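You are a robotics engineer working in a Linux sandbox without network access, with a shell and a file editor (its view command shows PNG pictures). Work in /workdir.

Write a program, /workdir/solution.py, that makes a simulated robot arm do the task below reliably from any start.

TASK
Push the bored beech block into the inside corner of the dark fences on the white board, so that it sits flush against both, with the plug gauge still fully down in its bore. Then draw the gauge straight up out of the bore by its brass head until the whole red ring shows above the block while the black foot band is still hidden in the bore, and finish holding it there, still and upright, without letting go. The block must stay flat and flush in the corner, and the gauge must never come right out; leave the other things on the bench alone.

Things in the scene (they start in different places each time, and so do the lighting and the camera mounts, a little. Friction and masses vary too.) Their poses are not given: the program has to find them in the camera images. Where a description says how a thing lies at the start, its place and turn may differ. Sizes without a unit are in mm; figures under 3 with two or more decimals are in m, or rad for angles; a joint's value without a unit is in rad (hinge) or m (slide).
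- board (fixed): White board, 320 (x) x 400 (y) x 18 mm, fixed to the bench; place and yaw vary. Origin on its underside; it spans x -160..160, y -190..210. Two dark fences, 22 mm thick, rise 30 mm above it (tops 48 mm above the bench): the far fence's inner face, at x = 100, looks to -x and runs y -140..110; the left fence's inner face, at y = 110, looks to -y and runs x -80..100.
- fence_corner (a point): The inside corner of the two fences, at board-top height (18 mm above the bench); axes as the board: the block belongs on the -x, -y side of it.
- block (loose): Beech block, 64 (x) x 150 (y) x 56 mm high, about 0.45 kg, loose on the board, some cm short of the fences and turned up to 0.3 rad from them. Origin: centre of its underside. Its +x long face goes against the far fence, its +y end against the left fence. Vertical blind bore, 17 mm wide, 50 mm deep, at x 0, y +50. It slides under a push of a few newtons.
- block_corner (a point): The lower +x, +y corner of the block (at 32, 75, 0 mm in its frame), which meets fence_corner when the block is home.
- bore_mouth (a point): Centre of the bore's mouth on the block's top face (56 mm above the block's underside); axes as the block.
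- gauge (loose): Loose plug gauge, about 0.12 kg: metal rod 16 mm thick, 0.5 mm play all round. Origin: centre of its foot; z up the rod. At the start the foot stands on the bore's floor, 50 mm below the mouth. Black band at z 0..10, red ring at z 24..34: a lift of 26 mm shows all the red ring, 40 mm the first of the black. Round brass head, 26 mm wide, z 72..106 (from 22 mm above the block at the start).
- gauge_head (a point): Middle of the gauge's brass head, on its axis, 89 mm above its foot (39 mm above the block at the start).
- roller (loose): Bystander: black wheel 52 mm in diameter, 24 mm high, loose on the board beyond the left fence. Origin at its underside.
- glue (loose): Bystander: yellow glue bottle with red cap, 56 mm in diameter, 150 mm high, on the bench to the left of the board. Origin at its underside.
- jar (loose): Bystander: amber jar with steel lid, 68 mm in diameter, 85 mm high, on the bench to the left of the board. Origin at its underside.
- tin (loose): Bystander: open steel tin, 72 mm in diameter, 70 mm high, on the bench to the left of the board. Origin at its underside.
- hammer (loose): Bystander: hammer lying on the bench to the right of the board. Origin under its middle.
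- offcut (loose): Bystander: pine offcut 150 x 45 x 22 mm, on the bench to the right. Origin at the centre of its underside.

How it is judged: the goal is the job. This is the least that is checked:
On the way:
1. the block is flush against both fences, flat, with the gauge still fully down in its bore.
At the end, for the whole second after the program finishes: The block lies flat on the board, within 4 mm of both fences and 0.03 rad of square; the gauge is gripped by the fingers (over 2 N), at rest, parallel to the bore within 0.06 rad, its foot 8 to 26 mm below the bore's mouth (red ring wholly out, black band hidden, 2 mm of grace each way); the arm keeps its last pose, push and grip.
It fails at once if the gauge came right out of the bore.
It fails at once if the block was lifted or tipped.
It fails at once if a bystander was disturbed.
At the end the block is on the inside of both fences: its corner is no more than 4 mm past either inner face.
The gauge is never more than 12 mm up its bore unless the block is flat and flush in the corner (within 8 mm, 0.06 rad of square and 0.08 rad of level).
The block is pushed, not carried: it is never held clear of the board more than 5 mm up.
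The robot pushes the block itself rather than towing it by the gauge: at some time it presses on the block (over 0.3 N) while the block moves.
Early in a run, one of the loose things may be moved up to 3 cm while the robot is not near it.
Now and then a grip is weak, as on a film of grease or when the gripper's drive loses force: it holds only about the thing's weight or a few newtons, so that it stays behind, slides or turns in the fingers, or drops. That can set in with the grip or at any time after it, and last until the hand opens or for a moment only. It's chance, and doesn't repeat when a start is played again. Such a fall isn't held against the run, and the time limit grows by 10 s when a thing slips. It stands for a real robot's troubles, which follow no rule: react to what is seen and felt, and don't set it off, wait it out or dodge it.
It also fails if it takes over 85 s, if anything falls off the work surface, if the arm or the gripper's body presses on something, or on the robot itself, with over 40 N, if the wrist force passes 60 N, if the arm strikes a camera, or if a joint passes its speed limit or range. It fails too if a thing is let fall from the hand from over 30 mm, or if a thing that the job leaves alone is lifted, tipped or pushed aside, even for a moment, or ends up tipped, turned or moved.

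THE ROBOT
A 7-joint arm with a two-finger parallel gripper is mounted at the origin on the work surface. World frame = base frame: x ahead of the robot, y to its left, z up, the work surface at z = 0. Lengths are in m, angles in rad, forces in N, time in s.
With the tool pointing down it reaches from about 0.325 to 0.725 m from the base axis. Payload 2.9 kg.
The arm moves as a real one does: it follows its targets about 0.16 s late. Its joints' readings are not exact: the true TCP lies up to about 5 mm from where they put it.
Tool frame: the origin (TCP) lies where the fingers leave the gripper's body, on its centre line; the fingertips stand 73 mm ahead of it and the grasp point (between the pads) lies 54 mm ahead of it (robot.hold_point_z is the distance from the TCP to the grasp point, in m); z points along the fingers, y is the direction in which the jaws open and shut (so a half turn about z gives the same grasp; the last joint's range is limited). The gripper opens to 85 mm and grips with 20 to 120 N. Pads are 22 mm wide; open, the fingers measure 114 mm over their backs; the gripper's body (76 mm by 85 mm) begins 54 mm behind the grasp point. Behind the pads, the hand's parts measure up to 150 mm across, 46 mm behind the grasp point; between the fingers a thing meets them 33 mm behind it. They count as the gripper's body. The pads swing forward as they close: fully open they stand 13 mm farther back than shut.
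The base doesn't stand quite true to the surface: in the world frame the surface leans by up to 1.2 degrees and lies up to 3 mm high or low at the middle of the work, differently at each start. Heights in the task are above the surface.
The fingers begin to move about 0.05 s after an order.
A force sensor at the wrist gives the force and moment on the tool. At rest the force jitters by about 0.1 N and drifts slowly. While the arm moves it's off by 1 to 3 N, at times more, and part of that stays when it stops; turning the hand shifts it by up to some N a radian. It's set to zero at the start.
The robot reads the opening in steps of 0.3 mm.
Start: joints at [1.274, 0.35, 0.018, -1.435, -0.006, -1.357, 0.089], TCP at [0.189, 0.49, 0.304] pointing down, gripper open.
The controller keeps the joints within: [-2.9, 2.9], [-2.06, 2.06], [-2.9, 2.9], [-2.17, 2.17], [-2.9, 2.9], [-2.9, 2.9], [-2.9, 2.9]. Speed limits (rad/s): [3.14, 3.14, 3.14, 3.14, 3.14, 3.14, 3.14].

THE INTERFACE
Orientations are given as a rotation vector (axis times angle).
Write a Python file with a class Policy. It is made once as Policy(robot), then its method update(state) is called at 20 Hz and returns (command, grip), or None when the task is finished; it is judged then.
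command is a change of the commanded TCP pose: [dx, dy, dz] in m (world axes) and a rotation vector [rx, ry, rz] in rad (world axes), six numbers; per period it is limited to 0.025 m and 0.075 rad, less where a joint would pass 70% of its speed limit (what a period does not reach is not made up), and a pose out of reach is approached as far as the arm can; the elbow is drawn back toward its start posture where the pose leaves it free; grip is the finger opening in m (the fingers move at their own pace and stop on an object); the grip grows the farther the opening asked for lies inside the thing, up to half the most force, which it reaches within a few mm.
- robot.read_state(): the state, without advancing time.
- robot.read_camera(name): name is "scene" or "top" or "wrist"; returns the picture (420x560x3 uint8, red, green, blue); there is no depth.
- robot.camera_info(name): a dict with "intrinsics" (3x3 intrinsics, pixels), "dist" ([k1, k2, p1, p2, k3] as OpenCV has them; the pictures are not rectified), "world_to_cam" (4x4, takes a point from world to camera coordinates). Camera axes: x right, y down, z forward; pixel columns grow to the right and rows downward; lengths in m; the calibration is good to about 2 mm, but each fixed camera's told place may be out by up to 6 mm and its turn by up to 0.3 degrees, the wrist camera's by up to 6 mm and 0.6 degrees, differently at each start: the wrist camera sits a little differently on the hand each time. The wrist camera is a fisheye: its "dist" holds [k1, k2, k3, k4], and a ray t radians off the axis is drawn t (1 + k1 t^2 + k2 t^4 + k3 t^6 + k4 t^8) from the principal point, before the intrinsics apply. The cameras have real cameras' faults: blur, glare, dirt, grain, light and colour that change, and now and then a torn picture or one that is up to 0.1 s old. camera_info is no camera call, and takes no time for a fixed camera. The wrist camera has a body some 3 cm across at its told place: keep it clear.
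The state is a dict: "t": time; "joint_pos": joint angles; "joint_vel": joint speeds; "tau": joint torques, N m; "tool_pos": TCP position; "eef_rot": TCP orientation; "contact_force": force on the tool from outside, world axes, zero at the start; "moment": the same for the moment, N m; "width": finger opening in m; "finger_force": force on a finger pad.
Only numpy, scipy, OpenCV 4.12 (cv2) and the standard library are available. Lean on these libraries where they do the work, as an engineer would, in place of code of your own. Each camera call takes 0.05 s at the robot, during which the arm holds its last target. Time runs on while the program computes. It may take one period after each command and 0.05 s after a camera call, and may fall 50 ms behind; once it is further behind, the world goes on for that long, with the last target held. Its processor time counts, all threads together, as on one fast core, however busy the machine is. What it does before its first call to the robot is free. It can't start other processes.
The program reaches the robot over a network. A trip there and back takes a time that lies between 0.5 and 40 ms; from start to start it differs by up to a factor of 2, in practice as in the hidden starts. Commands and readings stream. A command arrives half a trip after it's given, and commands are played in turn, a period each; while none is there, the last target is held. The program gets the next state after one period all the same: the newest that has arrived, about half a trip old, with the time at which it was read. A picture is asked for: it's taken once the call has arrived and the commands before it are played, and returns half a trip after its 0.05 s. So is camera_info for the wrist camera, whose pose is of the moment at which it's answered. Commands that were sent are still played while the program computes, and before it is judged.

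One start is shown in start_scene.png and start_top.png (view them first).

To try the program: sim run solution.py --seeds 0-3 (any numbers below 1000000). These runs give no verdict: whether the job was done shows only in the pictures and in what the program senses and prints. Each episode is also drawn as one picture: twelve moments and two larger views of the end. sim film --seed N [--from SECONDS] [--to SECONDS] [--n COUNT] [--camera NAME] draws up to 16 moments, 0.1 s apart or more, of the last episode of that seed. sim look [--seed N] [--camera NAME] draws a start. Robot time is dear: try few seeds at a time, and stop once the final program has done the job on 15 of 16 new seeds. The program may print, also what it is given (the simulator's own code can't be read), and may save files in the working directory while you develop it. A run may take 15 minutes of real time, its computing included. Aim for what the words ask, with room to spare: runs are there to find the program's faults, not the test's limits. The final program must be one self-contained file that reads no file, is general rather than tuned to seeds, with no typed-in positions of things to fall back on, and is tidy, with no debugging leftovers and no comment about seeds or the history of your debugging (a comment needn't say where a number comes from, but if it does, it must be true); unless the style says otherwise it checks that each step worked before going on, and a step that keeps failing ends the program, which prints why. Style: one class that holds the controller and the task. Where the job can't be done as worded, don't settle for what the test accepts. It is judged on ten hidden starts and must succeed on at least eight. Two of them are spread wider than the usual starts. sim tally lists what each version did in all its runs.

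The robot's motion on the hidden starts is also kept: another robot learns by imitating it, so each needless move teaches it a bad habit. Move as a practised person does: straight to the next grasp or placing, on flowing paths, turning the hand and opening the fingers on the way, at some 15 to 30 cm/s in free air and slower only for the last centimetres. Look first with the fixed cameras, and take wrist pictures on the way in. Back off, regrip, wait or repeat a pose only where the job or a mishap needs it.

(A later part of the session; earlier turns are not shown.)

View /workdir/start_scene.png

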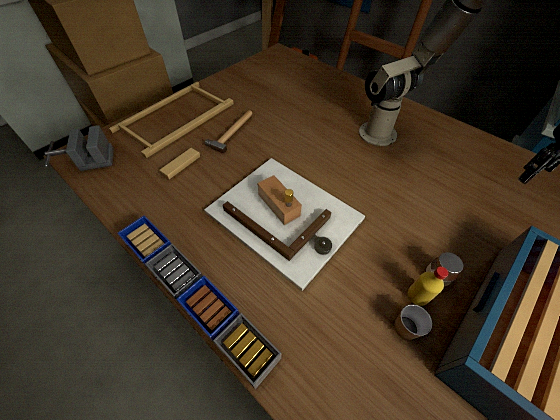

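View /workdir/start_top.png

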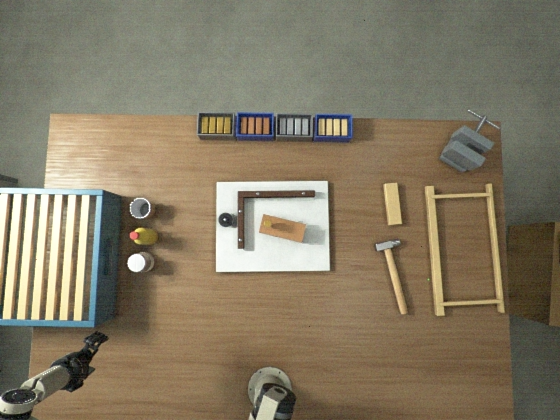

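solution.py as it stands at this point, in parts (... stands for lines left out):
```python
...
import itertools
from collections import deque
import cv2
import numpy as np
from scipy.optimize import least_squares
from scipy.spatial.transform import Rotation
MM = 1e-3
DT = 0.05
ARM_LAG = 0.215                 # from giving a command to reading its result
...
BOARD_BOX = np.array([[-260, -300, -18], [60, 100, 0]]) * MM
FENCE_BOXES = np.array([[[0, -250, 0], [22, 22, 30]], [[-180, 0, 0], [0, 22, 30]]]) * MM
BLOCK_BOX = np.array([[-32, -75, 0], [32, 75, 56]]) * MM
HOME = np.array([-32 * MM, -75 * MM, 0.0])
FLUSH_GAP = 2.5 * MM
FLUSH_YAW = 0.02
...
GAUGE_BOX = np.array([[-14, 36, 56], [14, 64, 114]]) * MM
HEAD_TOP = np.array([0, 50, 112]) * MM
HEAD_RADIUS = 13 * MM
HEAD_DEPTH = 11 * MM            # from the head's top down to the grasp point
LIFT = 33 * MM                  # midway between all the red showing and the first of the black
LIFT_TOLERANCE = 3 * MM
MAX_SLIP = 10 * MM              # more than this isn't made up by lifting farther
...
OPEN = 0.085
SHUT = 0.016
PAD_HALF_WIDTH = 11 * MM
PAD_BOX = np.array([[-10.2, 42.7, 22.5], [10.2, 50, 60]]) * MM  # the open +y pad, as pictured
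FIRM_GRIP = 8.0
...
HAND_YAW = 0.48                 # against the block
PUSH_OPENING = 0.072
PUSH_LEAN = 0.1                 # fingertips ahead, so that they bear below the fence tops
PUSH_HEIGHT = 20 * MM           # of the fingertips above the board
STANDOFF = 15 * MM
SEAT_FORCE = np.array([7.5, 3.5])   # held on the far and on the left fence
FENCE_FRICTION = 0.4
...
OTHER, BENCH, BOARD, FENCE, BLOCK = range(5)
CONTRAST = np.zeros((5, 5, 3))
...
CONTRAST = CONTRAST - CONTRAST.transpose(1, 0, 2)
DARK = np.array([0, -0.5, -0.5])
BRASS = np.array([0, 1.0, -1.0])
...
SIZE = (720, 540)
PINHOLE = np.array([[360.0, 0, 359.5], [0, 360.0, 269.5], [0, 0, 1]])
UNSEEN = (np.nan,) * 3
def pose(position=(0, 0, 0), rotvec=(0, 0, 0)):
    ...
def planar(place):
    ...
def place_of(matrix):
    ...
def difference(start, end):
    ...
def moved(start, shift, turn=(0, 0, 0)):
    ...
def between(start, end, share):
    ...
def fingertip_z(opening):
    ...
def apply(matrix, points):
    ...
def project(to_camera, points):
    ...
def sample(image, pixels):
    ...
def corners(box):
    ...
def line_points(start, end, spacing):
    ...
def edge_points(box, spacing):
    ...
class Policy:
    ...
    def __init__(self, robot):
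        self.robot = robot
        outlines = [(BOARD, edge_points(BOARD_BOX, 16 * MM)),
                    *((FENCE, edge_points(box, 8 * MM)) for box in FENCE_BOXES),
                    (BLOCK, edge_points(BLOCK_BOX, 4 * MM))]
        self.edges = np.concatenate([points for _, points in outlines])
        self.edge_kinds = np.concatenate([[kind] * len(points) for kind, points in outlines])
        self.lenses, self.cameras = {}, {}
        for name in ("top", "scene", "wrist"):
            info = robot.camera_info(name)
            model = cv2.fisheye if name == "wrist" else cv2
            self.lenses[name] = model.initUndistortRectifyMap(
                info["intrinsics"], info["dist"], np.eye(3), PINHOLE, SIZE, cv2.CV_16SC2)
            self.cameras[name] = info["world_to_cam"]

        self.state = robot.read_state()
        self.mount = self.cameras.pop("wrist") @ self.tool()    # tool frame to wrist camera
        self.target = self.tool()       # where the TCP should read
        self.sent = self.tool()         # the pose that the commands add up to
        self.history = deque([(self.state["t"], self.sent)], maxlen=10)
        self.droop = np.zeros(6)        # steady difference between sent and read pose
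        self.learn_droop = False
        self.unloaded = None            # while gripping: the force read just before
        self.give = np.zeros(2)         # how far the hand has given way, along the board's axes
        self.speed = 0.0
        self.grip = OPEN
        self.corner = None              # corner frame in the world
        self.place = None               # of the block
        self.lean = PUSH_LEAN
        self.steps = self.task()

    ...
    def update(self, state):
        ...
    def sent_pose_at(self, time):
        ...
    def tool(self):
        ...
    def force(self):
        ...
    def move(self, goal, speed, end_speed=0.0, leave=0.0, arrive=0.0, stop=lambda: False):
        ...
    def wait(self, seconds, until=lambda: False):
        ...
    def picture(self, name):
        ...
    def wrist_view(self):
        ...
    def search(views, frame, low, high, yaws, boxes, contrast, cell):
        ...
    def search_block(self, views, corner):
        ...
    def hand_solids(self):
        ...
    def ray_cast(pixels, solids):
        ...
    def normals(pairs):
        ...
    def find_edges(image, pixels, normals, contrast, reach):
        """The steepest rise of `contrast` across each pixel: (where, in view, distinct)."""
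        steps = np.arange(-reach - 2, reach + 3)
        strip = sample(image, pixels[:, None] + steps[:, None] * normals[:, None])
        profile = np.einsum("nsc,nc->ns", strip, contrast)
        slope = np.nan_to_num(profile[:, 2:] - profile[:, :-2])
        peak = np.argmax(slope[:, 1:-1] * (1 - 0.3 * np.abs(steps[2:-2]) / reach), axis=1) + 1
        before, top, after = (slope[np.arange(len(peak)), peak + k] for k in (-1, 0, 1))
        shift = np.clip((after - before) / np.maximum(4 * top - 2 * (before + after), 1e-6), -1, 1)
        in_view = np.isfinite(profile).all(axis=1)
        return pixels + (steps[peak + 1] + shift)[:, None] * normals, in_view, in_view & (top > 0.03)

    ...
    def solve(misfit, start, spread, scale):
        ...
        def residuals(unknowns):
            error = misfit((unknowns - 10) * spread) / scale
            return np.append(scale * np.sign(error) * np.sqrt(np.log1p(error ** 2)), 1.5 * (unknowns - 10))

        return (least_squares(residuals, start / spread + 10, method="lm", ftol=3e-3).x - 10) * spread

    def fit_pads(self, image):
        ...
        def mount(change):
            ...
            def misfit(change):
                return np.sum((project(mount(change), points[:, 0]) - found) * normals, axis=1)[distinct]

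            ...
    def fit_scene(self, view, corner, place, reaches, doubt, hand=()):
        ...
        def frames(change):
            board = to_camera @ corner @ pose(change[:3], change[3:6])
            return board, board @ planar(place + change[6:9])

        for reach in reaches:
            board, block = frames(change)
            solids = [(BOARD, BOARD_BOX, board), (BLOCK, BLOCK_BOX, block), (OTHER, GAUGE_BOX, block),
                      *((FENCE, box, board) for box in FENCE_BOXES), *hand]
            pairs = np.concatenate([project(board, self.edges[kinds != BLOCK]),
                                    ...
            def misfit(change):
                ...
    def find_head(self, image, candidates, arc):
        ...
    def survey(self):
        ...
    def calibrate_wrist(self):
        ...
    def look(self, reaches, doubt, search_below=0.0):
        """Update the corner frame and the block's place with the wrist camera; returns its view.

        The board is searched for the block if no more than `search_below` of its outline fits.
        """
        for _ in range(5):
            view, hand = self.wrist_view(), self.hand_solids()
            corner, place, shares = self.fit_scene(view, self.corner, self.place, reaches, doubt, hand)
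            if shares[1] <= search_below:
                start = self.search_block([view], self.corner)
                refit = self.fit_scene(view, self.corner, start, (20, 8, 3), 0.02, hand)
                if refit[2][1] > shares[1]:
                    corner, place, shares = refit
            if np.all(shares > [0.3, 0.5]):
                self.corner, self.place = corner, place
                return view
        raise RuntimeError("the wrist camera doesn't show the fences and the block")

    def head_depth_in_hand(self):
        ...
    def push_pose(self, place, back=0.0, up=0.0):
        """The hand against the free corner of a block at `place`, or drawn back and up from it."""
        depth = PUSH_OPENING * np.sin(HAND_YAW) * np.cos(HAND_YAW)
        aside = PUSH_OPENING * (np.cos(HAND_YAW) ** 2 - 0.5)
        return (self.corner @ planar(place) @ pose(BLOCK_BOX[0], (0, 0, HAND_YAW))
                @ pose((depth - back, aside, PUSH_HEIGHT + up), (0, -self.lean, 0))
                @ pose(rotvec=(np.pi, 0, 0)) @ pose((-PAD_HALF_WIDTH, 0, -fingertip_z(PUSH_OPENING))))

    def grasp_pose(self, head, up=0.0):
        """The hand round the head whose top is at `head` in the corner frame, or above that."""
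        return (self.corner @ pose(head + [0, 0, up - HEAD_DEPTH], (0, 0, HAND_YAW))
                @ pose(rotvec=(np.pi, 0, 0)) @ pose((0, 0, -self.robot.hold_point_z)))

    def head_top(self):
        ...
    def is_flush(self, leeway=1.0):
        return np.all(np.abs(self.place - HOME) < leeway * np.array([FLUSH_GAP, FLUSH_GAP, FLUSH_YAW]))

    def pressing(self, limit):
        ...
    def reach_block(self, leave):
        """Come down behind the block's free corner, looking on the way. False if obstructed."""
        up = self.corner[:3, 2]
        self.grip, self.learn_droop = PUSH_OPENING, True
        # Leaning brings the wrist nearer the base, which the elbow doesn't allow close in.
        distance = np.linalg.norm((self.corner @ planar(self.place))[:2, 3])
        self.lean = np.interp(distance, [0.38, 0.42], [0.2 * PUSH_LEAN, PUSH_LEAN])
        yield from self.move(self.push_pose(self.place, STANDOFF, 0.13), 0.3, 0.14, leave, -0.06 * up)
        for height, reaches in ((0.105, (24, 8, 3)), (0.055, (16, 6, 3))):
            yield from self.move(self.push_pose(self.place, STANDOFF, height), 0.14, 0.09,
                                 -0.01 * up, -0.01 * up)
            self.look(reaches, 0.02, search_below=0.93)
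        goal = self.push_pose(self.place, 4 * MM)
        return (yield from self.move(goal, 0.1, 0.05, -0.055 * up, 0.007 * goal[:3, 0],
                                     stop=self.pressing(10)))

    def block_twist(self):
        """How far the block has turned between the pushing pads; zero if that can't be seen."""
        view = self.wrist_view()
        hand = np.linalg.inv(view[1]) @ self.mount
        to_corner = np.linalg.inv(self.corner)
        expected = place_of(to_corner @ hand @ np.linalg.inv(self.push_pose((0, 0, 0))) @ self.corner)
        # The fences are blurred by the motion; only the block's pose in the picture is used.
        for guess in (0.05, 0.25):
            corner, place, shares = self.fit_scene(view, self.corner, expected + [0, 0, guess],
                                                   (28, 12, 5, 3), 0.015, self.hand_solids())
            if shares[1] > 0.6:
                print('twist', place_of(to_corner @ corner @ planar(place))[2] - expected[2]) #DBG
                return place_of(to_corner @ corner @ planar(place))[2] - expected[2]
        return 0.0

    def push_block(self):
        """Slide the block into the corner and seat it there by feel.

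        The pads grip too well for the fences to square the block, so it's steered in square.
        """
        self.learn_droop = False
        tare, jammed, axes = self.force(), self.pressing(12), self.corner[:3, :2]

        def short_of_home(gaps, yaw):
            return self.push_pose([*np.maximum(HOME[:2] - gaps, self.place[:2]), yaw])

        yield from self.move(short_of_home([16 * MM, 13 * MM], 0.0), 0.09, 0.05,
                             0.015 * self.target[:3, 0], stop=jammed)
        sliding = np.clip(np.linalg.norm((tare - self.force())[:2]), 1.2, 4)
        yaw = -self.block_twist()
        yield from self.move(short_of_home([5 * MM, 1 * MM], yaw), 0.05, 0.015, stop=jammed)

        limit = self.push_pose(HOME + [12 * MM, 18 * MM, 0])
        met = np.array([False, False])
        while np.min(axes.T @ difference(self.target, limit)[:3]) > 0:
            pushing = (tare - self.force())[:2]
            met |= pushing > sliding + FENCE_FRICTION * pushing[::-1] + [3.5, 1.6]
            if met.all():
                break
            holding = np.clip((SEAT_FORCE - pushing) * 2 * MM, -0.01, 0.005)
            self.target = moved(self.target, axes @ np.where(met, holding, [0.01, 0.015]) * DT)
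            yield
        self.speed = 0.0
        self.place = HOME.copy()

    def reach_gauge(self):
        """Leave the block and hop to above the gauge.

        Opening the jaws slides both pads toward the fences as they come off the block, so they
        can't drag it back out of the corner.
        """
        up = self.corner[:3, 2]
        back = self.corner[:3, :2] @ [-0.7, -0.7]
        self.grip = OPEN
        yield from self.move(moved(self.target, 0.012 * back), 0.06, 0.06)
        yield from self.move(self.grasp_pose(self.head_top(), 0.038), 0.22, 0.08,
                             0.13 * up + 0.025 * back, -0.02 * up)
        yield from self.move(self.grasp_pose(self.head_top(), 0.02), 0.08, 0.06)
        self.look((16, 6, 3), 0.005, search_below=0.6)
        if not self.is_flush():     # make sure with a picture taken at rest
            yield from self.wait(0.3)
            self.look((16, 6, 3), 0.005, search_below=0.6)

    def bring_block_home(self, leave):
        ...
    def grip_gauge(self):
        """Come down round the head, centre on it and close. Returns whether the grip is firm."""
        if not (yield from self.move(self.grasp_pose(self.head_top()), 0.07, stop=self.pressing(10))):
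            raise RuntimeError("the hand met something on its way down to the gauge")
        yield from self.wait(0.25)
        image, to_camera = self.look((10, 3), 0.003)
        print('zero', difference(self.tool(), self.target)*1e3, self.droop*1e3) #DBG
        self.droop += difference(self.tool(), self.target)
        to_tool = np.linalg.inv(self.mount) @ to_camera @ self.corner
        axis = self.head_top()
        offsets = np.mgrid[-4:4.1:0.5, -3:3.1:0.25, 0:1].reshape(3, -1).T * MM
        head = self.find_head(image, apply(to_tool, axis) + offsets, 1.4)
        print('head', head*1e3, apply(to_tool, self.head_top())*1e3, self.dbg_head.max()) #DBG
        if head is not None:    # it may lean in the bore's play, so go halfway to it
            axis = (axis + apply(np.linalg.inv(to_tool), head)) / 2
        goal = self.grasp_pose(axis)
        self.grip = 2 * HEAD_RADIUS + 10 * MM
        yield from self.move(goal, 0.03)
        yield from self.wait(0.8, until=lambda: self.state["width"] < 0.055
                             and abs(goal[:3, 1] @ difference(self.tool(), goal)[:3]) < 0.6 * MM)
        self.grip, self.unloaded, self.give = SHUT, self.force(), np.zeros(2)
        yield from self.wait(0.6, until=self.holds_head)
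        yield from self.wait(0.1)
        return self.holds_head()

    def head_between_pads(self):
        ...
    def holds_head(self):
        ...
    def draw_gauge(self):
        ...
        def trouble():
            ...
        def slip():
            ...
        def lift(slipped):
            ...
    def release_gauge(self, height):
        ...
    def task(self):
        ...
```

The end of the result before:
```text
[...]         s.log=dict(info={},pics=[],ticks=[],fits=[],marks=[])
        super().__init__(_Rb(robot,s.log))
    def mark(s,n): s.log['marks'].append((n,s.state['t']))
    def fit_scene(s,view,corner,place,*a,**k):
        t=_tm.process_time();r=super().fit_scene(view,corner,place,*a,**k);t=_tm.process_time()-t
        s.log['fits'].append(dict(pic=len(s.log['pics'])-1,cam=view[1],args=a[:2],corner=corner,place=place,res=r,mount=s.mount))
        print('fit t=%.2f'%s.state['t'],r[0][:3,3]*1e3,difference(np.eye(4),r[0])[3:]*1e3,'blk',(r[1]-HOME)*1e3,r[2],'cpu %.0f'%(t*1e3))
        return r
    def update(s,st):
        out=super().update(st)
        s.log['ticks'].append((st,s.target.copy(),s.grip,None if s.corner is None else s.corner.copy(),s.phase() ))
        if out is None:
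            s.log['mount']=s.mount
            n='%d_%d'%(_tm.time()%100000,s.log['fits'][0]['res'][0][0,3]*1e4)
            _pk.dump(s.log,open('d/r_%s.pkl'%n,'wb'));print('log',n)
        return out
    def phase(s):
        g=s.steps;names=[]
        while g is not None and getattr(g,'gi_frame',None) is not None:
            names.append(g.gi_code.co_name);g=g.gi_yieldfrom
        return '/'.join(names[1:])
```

```bash
cd /workdir && cp solution.py solution_dbg.py && grep -v '#DBG' solution_dbg.py > solution.py && python3 - <<'E'
s=open('solution.py').read()
def rep(a,b):
    global s
    assert s.count(a)==1,a
    s=s.replace(a,b)
rep('''        return np.all(np.abs(self.place - HOME) < leeway * np.array([FLUSH_GAP, FLUSH_GAP, FLUSH_YAW]))
''','''        gap = np.max(HOME[:2] - self.place[:2])
        return gap < leeway * FLUSH_GAP and abs(self.place[2]) < leeway * FLUSH_YAW
''')
rep("moved(self.target, 0.012 * back), 0.06, 0.06)","moved(self.target, 0.015 * back), 0.06, 0.06)")
rep("        self.learn_droop = False\n        self.unloaded","        self.learn_droop = False        # only in free air\n        self.unloaded")
rep('''        return pixels + (steps[peak + 1] + shift)[:, None] * normals, in_view, in_view & (top > 0.03)
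''','''        found = pixels + (steps[peak + 1] + shift)[:, None] * normals
        return found, in_view, in_view & (top > 0.03)
''')
rep('''            return np.append(scale * np.sign(error) * np.sqrt(np.log1p(error ** 2)), 1.5 * (unknowns - 10))

        return (least_squares(residuals, start / spread + 10, method="lm", ftol=3e-3).x - 10) * spread
''','''            softened = scale * np.sign(error) * np.sqrt(np.log1p(error ** 2))
            return np.append(softened, 1.5 * (unknowns - 10))

        result = least_squares(residuals, start / spread + 10, method="lm", ftol=3e-3)
        return (result.x - 10) * spread
''')
rep('''                return np.sum((project(mount(change), points[:, 0]) - found) * normals, axis=1)[distinct]
''','''                model = project(mount(change), points[:, 0])
                return np.sum((model - found) * normals, axis=1)[distinct]
''')
rep('''            corner, place, shares = self.fit_scene(view, self.corner, self.place, reaches, doubt, hand)
''','''            corner, place, shares = self.fit_scene(view, self.corner, self.place, reaches,
                                                   doubt, hand)
''')
rep('''        expected = place_of(to_corner @ hand @ np.linalg.inv(self.push_pose((0, 0, 0))) @ self.corner)
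''','''        block_in_hand = np.linalg.inv(self.push_pose((0, 0, 0))) @ self.corner
        expected = place_of(to_corner @ hand @ block_in_hand)
''')
rep('''        if not (yield from self.move(self.grasp_pose(self.head_top()), 0.07, stop=self.pressing(10))):
''','''        goal = self.grasp_pose(self.head_top())
        if not (yield from self.move(goal, 0.07, stop=self.pressing(10))):
''')
open('solution.py','w').write(s)
E
awk 'length>100{print FILENAME": "FNR": "length}' solution.py; python3 -m pyflakes solution.py 2>&1 | head; grep -n -i "dbg\|seed\|debug" solution.py; sim run solution.py --seeds 100-103
```

```text
solution.py: 408: 102
solution.py: 511: 102
solution.py: 537: 102
seed 100: ran (12.86 s, 0.1 s of it while the program computed)
  peaks (forces smoothed over 0.04 s; joint_speed as a share of its limit): {'wrist_N': 10.96, 'joint_speed': 0.24}
  printed:
    Done: the block is home and the gauge is held 33 mm up.
seed 101: ran (12.91 s, 0.11 s of it while the program computed)
  peaks (forces smoothed over 0.04 s; joint_speed as a share of its limit): {'wrist_N': 11.57, 'joint_speed': 0.31}
  printed:
    Done: the block is home and the gauge is held 34 mm up.
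seed 102: ran (12.81 s, 0.1 s of it while the program computed)
  peaks (forces smoothed over 0.04 s; joint_speed as a share of its limit): {'wrist_N': 11.22, 'joint_speed': 0.42}
  printed:
    Done: the block is home and the gauge is held 34 mm up.
seed 103: ran (13.74 s, 0.17 s of it while the program computed)
  peaks (forces smoothed over 0.04 s; joint_speed as a share of its limit): {'wrist_N': 8.75, 'joint_speed': 0.6}
  printed:
    Done: the block is home and the gauge is held 33 mm up.
seed 100 drawn, picture: /workdir/pics/film_59_100.png
seed 101 drawn, picture: /workdir/pics/film_59_101.png
seed 102 drawn, picture: /workdir/pics/film_59_102.png
seed 103 drawn, picture: /workdir/pics/film_59_103.png
4 run
```

View /workdir/pics/film_59_100.png

View /workdir/pics/film_59_103.png

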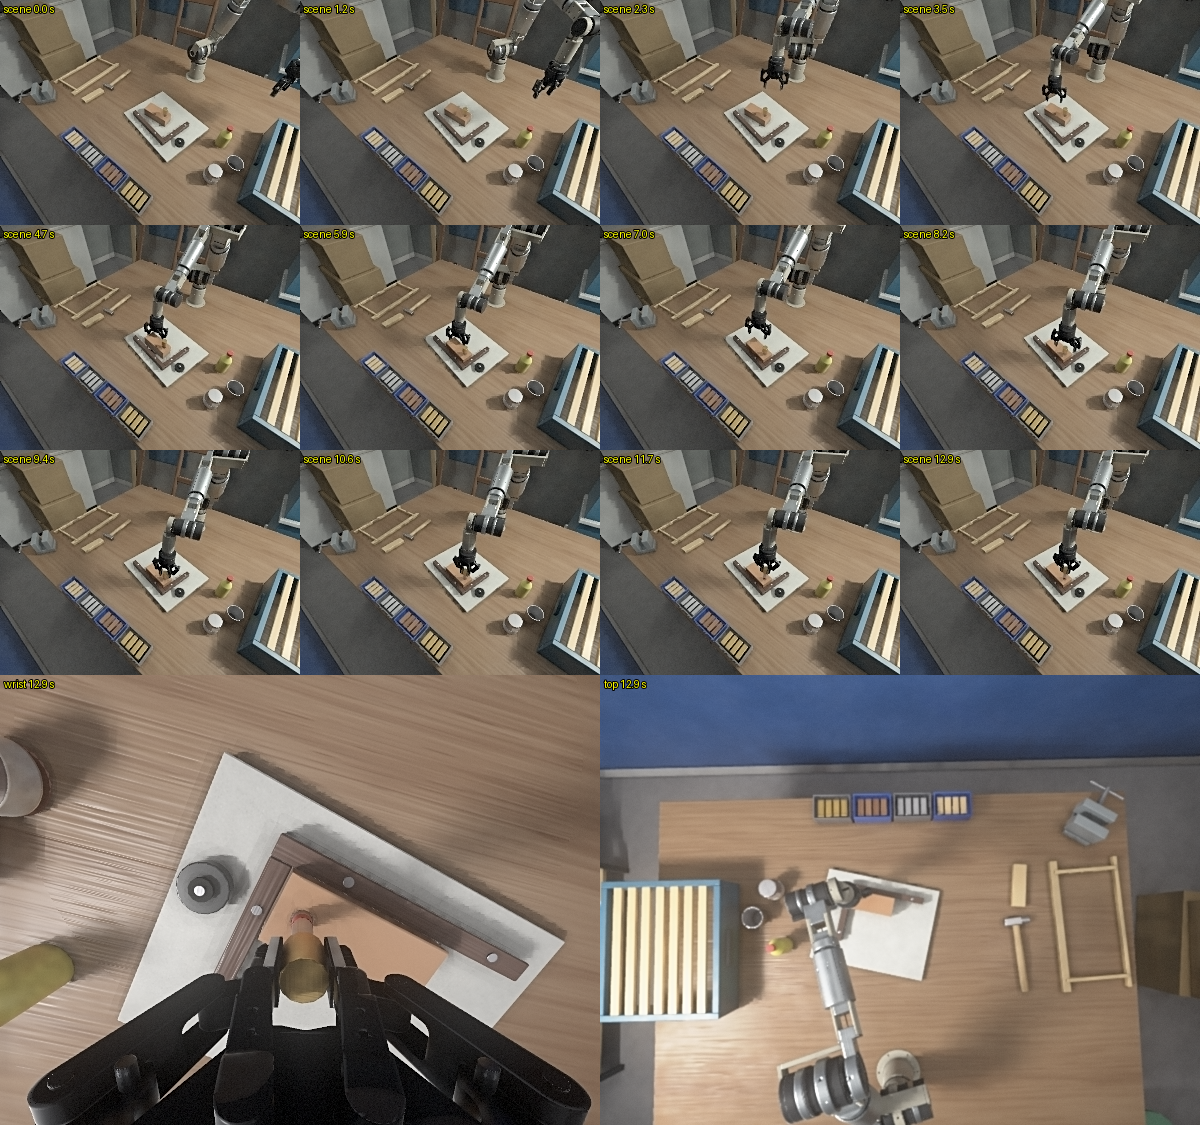

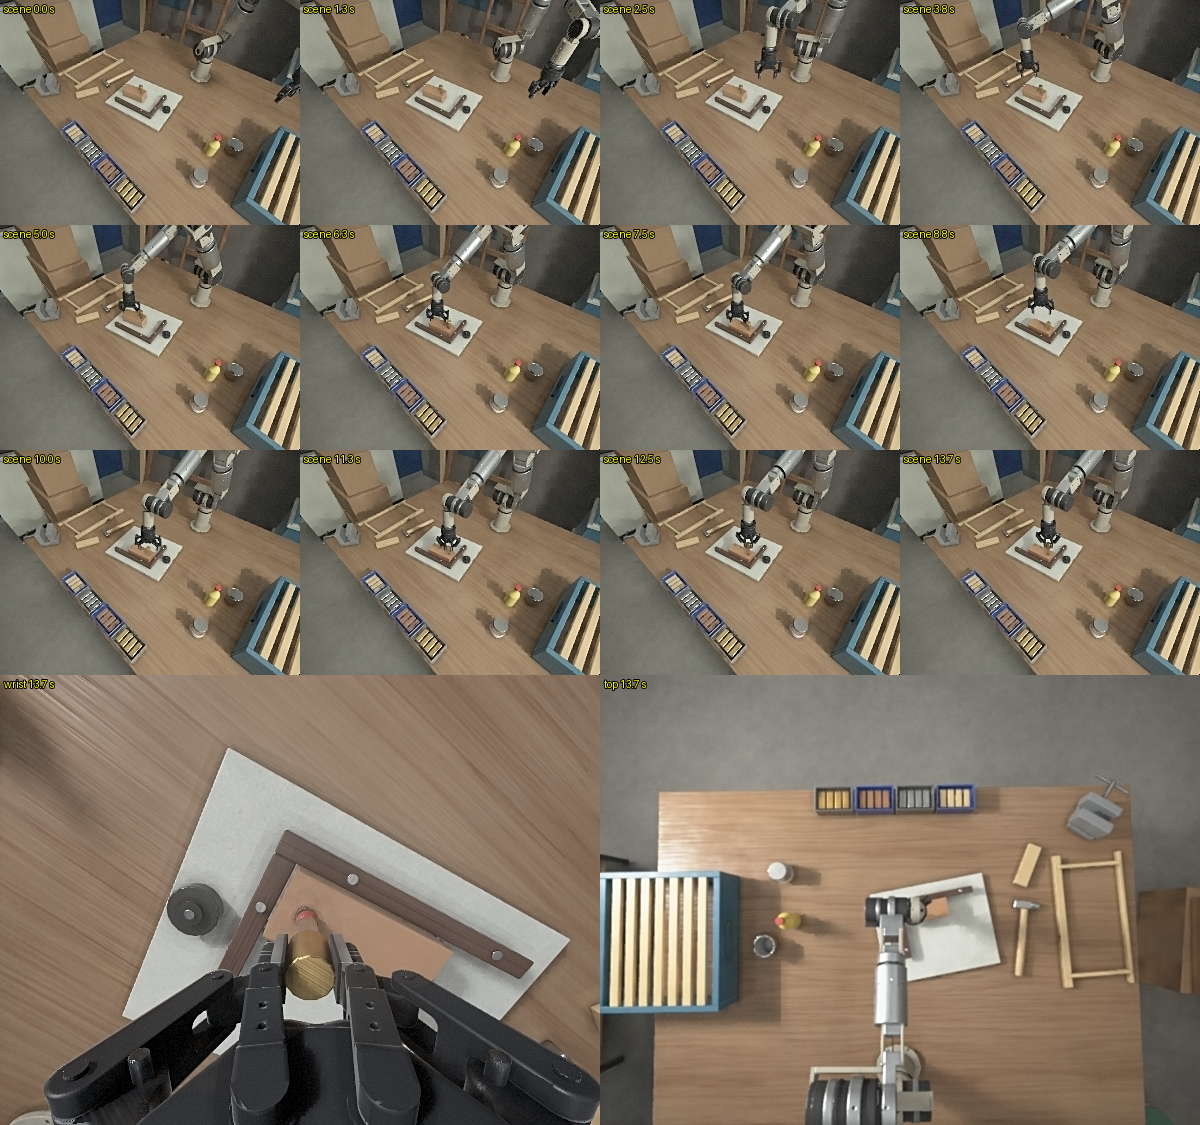

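```bash
cd /workdir && python3 - <<'E'
s=open('solution.py').read()
def rep(a,b):
    global s
    assert s.count(a)==1,a
    s=s.replace(a,b)
rep('''            solids = [(BOARD, BOARD_BOX, board), (BLOCK, BLOCK_BOX, block), (OTHER, GAUGE_BOX, block),
                      *((FENCE, box, board) for box in FENCE_BOXES), *hand]
''','''            solids = [(BOARD, BOARD_BOX, board), *((FENCE, box, board) for box in FENCE_BOXES),
                      (BLOCK, BLOCK_BOX, block), (OTHER, GAUGE_BOX, block), *hand]
''')
rep('''                @ pose(rotvec=(np.pi, 0, 0)) @ pose((-PAD_HALF_WIDTH, 0, -fingertip_z(PUSH_OPENING))))
''','''                @ pose(rotvec=(np.pi, 0, 0))
                @ pose((-PAD_HALF_WIDTH, 0, -fingertip_z(PUSH_OPENING))))
''')
rep('''        yield from self.move(self.push_pose(self.place, STANDOFF, 0.13), 0.3, 0.14, leave, -0.06 * up)
''','''        yield from self.move(self.push_pose(self.place, STANDOFF, 0.13), 0.3, 0.14,
                             leave, -0.06 * up)
''')
open('solution.py','w').write(s)
E
awk 'length>100{print FILENAME": "FNR": "length}' solution.py; md5sum solution.py; sim run solution.py --seeds 200-203
```

```text
ab1ae547fd615517227f95b8ef69ea04  solution.py
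seed 200: ran (12.94 s, 0.12 s of it while the program computed)
  peaks (forces smoothed over 0.04 s; joint_speed as a share of its limit): {'wrist_N': 9.71, 'joint_speed': 0.5}
  printed:
    Done: the block is home and the gauge is held 33 mm up.
seed 201: ran (13.07 s, 0.11 s of it while the program computed)
  peaks (forces smoothed over 0.04 s; joint_speed as a share of its limit): {'wrist_N': 13.53, 'joint_speed': 0.36}
  printed:
    Done: the block is home and the gauge is held 33 mm up.
seed 202: ran (12.89 s, 0.12 s of it while the program computed)
  peaks (forces smoothed over 0.04 s; joint_speed as a share of its limit): {'wrist_N': 8.96, 'joint_speed': 0.55}
  printed:
    Done: the block is home and the gauge is held 33 mm up.
seed 203: ran (12.88 s, 0.12 s of it while the program computed)
  peaks (forces smoothed over 0.04 s; joint_speed as a share of its limit): {'wrist_N': 9.14, 'joint_speed': 0.3}
  printed:
    Done: the block is home and the gauge is held 33 mm up.
seed 200 drawn, picture: /workdir/pics/film_63_200.png
seed 201 drawn, picture: /workdir/pics/film_63_201.png
seed 202 drawn, picture: /workdir/pics/film_63_202.png
seed 203 drawn, picture: /workdir/pics/film_63_203.png
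4 run
```

```bash
cd /workdir && sim run solution.py --seeds 204-207
```

```text
seed 204: ran (13.07 s, 0.13 s of it while the program computed)
  peaks (forces smoothed over 0.04 s; joint_speed as a share of its limit): {'wrist_N': 12.71, 'joint_speed': 0.41}
  printed:
    Done: the block is home and the gauge is held 33 mm up.
seed 205: ran (13.39 s, 0.12 s of it while the program computed)
  peaks (forces smoothed over 0.04 s; joint_speed as a share of its limit): {'wrist_N': 14.89, 'joint_speed': 0.26}
  printed:
    Done: the block is home and the gauge is held 34 mm up.
seed 206: ran (13.1 s, 0.11 s of it while the program computed)
  peaks (forces smoothed over 0.04 s; joint_speed as a share of its limit): {'wrist_N': 9.54, 'joint_speed': 0.38}
  printed:
    Done: the block is home and the gauge is held 33 mm up.
seed 207: ran (12.92 s, 0.12 s of it while the program computed)
  peaks (forces smoothed over 0.04 s; joint_speed as a share of its limit): {'wrist_N': 9.96, 'joint_speed': 0.37}
  printed:
    Done: the block is home and the gauge is held 34 mm up.
seed 204 drawn, picture: /workdir/pics/film_67_204.png
seed 205 drawn, picture: /workdir/pics/film_67_205.png
seed 206 drawn, picture: /workdir/pics/film_67_206.png
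seed 207 drawn, picture: /workdir/pics/film_67_207.png
4 run
```

```bash
cd /workdir && python3 - <<'E'
import cv2,glob,numpy as np
def sheet(seeds,out):
    t=[]
    for s in seeds:
        f=sorted(glob.glob(f'pics/film_*_{s}.png'))[-1]
        im=cv2.imread(f)[675:,:600][130:370,180:480]
        im=cv2.resize(im,None,fx=1.5,fy=1.5,interpolation=cv2.INTER_CUBIC)
        cv2.putText(im,str(s),(5,25),0,0.8,(0,255,255),2);t.append(im)
    cv2.imwrite(out,np.vstack([np.hstack(t[i:i+4]) for i in range(0,len(t),4)]))
sheet(range(200,208),'d/ends.png')
E
```

View /workdir/d/ends.png

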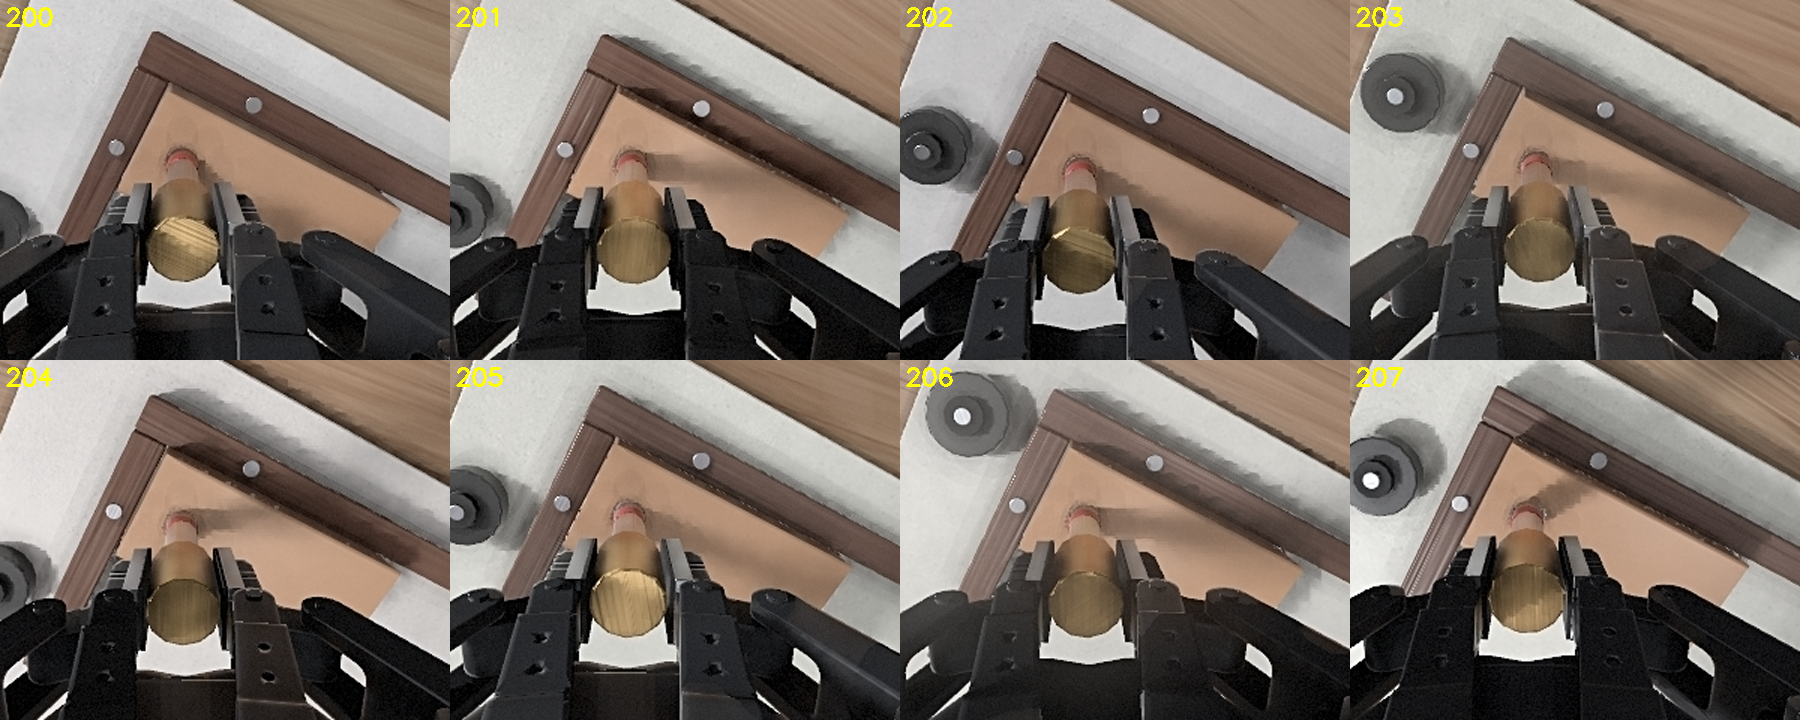

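```bash
cd /workdir && sim run solution.py --seeds 208-211
```

```text
seed 208: ran (12.82 s, 0.13 s of it while the program computed)
  peaks (forces smoothed over 0.04 s; joint_speed as a share of its limit): {'wrist_N': 8.91, 'joint_speed': 0.28}
  printed:
    Done: the block is home and the gauge is held 33 mm up.
seed 209: ran (13.08 s, 0.12 s of it while the program computed)
  peaks (forces smoothed over 0.04 s; joint_speed as a share of its limit): {'wrist_N': 10.75, 'joint_speed': 0.25}
  printed:
    Done: the block is home and the gauge is held 33 mm up.
seed 210: ran (12.91 s, 0.11 s of it while the program computed)
  peaks (forces smoothed over 0.04 s; joint_speed as a share of its limit): {'wrist_N': 9.71, 'joint_speed': 0.4}
  printed:
    Done: the block is home and the gauge is held 35 mm up.
seed 211: ran (12.77 s, 0.12 s of it while the program computed)
  peaks (forces smoothed over 0.04 s; joint_speed as a share of its limit): {'wrist_N': 10.69, 'joint_speed': 0.29}
  printed:
    Done: the block is home and the gauge is held 34 mm up.
seed 208 drawn, picture: /workdir/pics/film_71_208.png
seed 209 drawn, picture: /workdir/pics/film_71_209.png
seed 210 drawn, picture: /workdir/pics/film_71_210.png
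seed 211 drawn, picture: /workdir/pics/film_71_211.png
4 run
```

```bash
cd /workdir && sim run solution.py --seeds 212-215; python3 - <<'E'
import cv2,glob,numpy as np
t=[]
for s in range(208,216):
    f=sorted(glob.glob(f'pics/film_*_{s}.png'))[-1]
    im=cv2.imread(f)[675:,:600][130:370,180:480]
    im=cv2.resize(im,None,fx=1.5,fy=1.5,interpolation=cv2.INTER_CUBIC)
    cv2.putText(im,str(s),(5,25),0,0.8,(0,255,255),2);t.append(im)
cv2.imwrite('d/ends.png',np.vstack([np.hstack(t[i:i+4]) for i in (0,4)]))
# first and last scene moments, for the bystanders
rows=[]
for s in range(200,216):
    im=cv2.imread(sorted(glob.glob(f'pics/film_*_{s}.png'))[-1])
    p=np.hstack([im[0:225,0:300],im[450:675,900:1200]]);cv2.putText(p,str(s),(250,215),0,0.7,(0,255,255),2);rows.append(p)
cv2.imwrite('d/by.png',np.vstack([np.hstack(rows[i:i+3]+[np.zeros_like(rows[0])]*(3-len(rows[i:i+3]))) for i in range(0,16,3)]))
E
sim tally | tail -30; md5sum solution.py
```

View /workdir/d/ends.png

View /workdir/d/by.png

```text
seed 212: ran (13.17 s, 0.12 s of it while the program computed)
  peaks (forces smoothed over 0.04 s; joint_speed as a share of its limit): {'wrist_N': 8.92, 'joint_speed': 0.34}
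  printed:
    Done: the block is home and the gauge is held 34 mm up.
seed 213: ran (12.33 s, 0.11 s of it while the program computed)
  peaks (forces smoothed over 0.04 s; joint_speed as a share of its limit): {'wrist_N': 9.98, 'joint_speed': 0.5}
  printed:
    Done: the block is home and the gauge is held 34 mm up.
seed 214: ran (13.87 s, 0.12 s of it while the program computed)
  peaks (forces smoothed over 0.04 s; joint_speed as a share of its limit): {'wrist_N': 11.26, 'joint_speed': 0.41}
  printed:
    The grip didn't hold; gripping again.
    Done: the block is home and the gauge is held 33 mm up.
seed 215: ran (13.83 s, 0.12 s of it while the program computed)
  peaks (forces smoothed over 0.04 s; joint_speed as a share of its limit): {'wrist_N': 8.99, 'joint_speed': 0.44}
  printed:
    Done: the block is home and the gauge is held 33 mm up.
seed 212 drawn, picture: /workdir/pics/film_75_212.png
seed 213 drawn, picture: /workdir/pics/film_75_213.png
seed 214 drawn, picture: /workdir/pics/film_75_214.png
seed 215 drawn, picture: /workdir/pics/film_75_215.png
4 run
versions 1-2: 13 runs
version 3, dev.py: 3 runs, on seeds 2-4; peak wrist force 13 N, highest fall 0 mm, largest shift of a thing to be left alone 0 mm
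version 4, dev.py: 4 runs, on seeds 4-7; peak wrist force 11 N, highest fall 0 mm, largest shift of a thing to be left alone 0 mm
version 5, dev.py: 4 runs, on seeds 4,6-8; peak wrist force 25 N, highest fall 0 mm, largest shift of a thing to be left alone 0 mm
version 6, dev.py: 4 runs, on seeds 4,6-7,9; peak wrist force 17 N, highest fall 0 mm, largest shift of a thing to be left alone 0 mm
version 7, dev.py: 4 runs, on seeds 6-7,10-11; peak wrist force 15 N, highest fall 0 mm, largest shift of a thing to be left alone 0 mm
version 8, dev.py: 6 runs, on seeds 6,12-16; peak wrist force 20 N, highest fall 0 mm, largest shift of a thing to be left alone 0 mm
version 9, dev.py: 6 runs, on seeds 0,2,14,16-18; peak wrist force 12 N, highest fall 0 mm, largest shift of a thing to be left alone 0 mm
version 10, devslip.py: 3 runs, on seeds 7,12,18; peak wrist force 15 N, highest fall 12 mm, largest shift of a thing to be left alone 0 mm
version 11, devawk.py: 3 runs, on seeds 1,3,5; peak wrist force 12 N, highest fall 0 mm, largest shift of a thing to be left alone 0 mm
version 12, dev.py: 5 runs, on seeds 1,7,14,19-20; peak wrist force 12 N, highest fall 0 mm, largest shift of a thing to be left alone 0 mm
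version 13, solution.py: 4 runs, on seeds 100-103; peak wrist force 12 N, highest fall 0 mm, largest shift of a thing to be left alone 0 mm
version 14, solution.py as it stands: 16 runs, on seeds 200-215; peak wrist force 15 N, highest fall 0 mm, largest shift of a thing to be left alone 0 mm
ab1ae547fd615517227f95b8ef69ea04  solution.py
```

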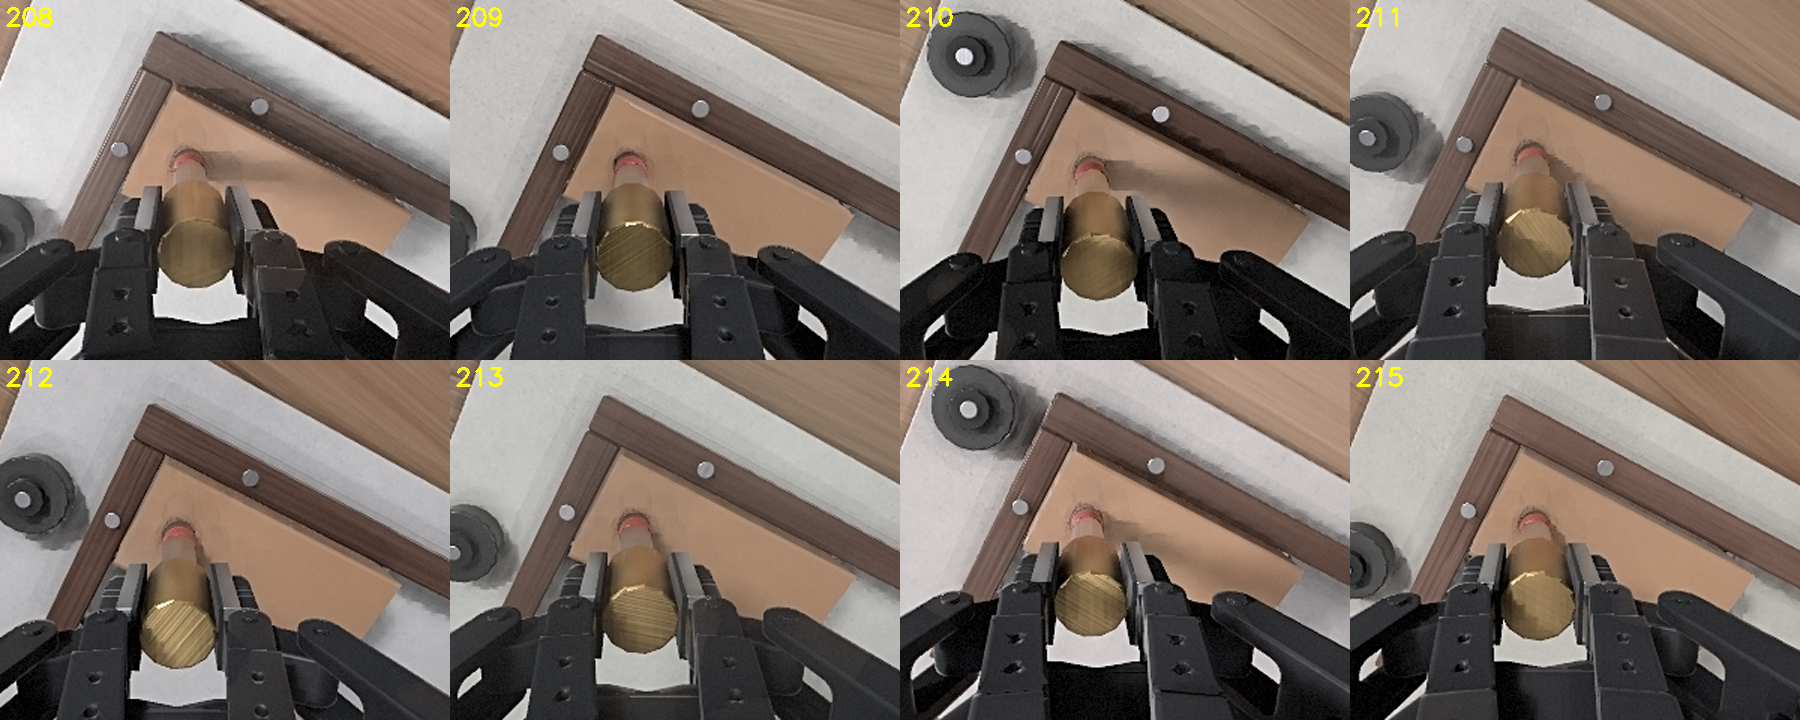

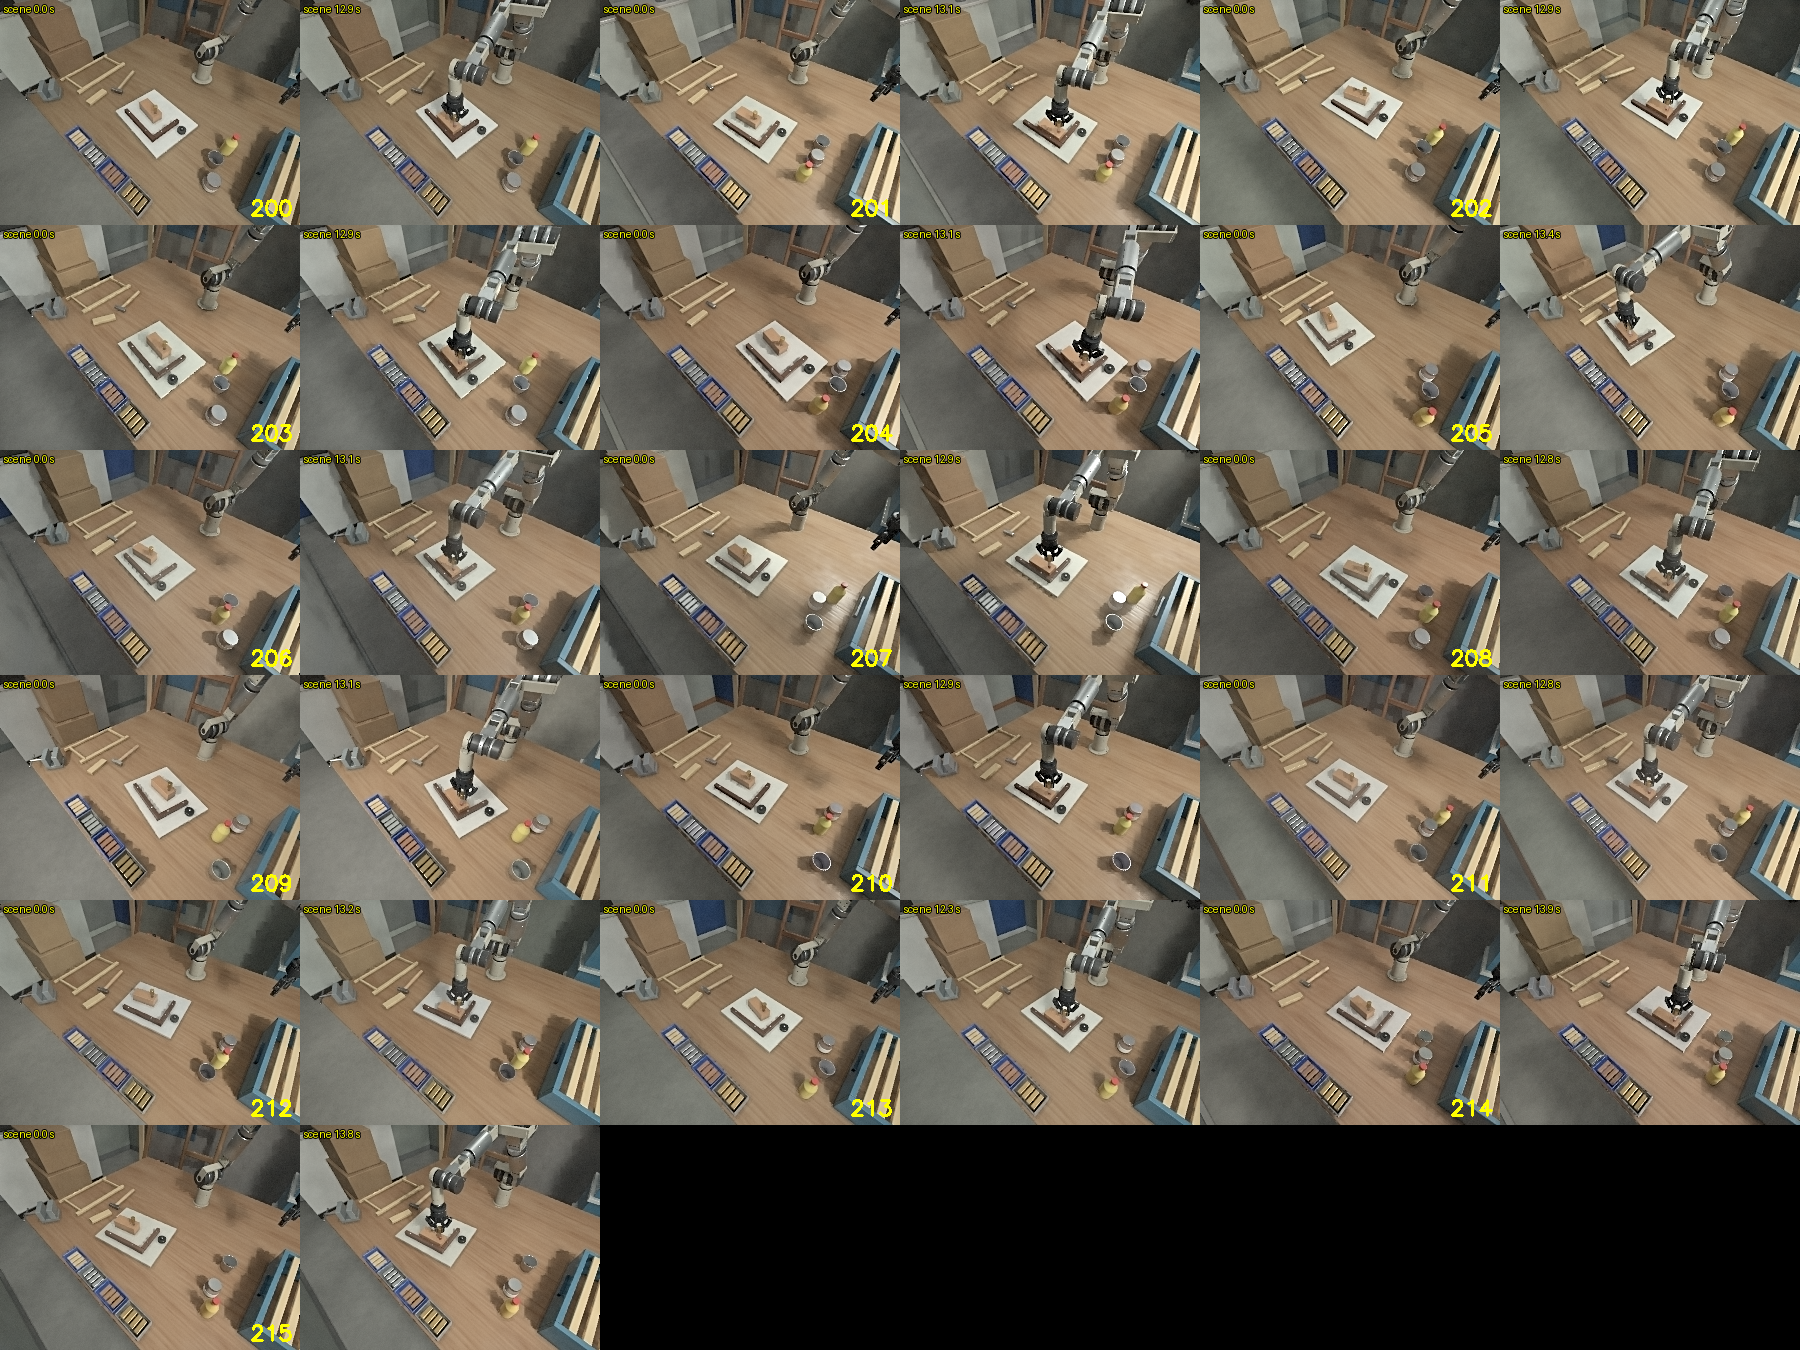

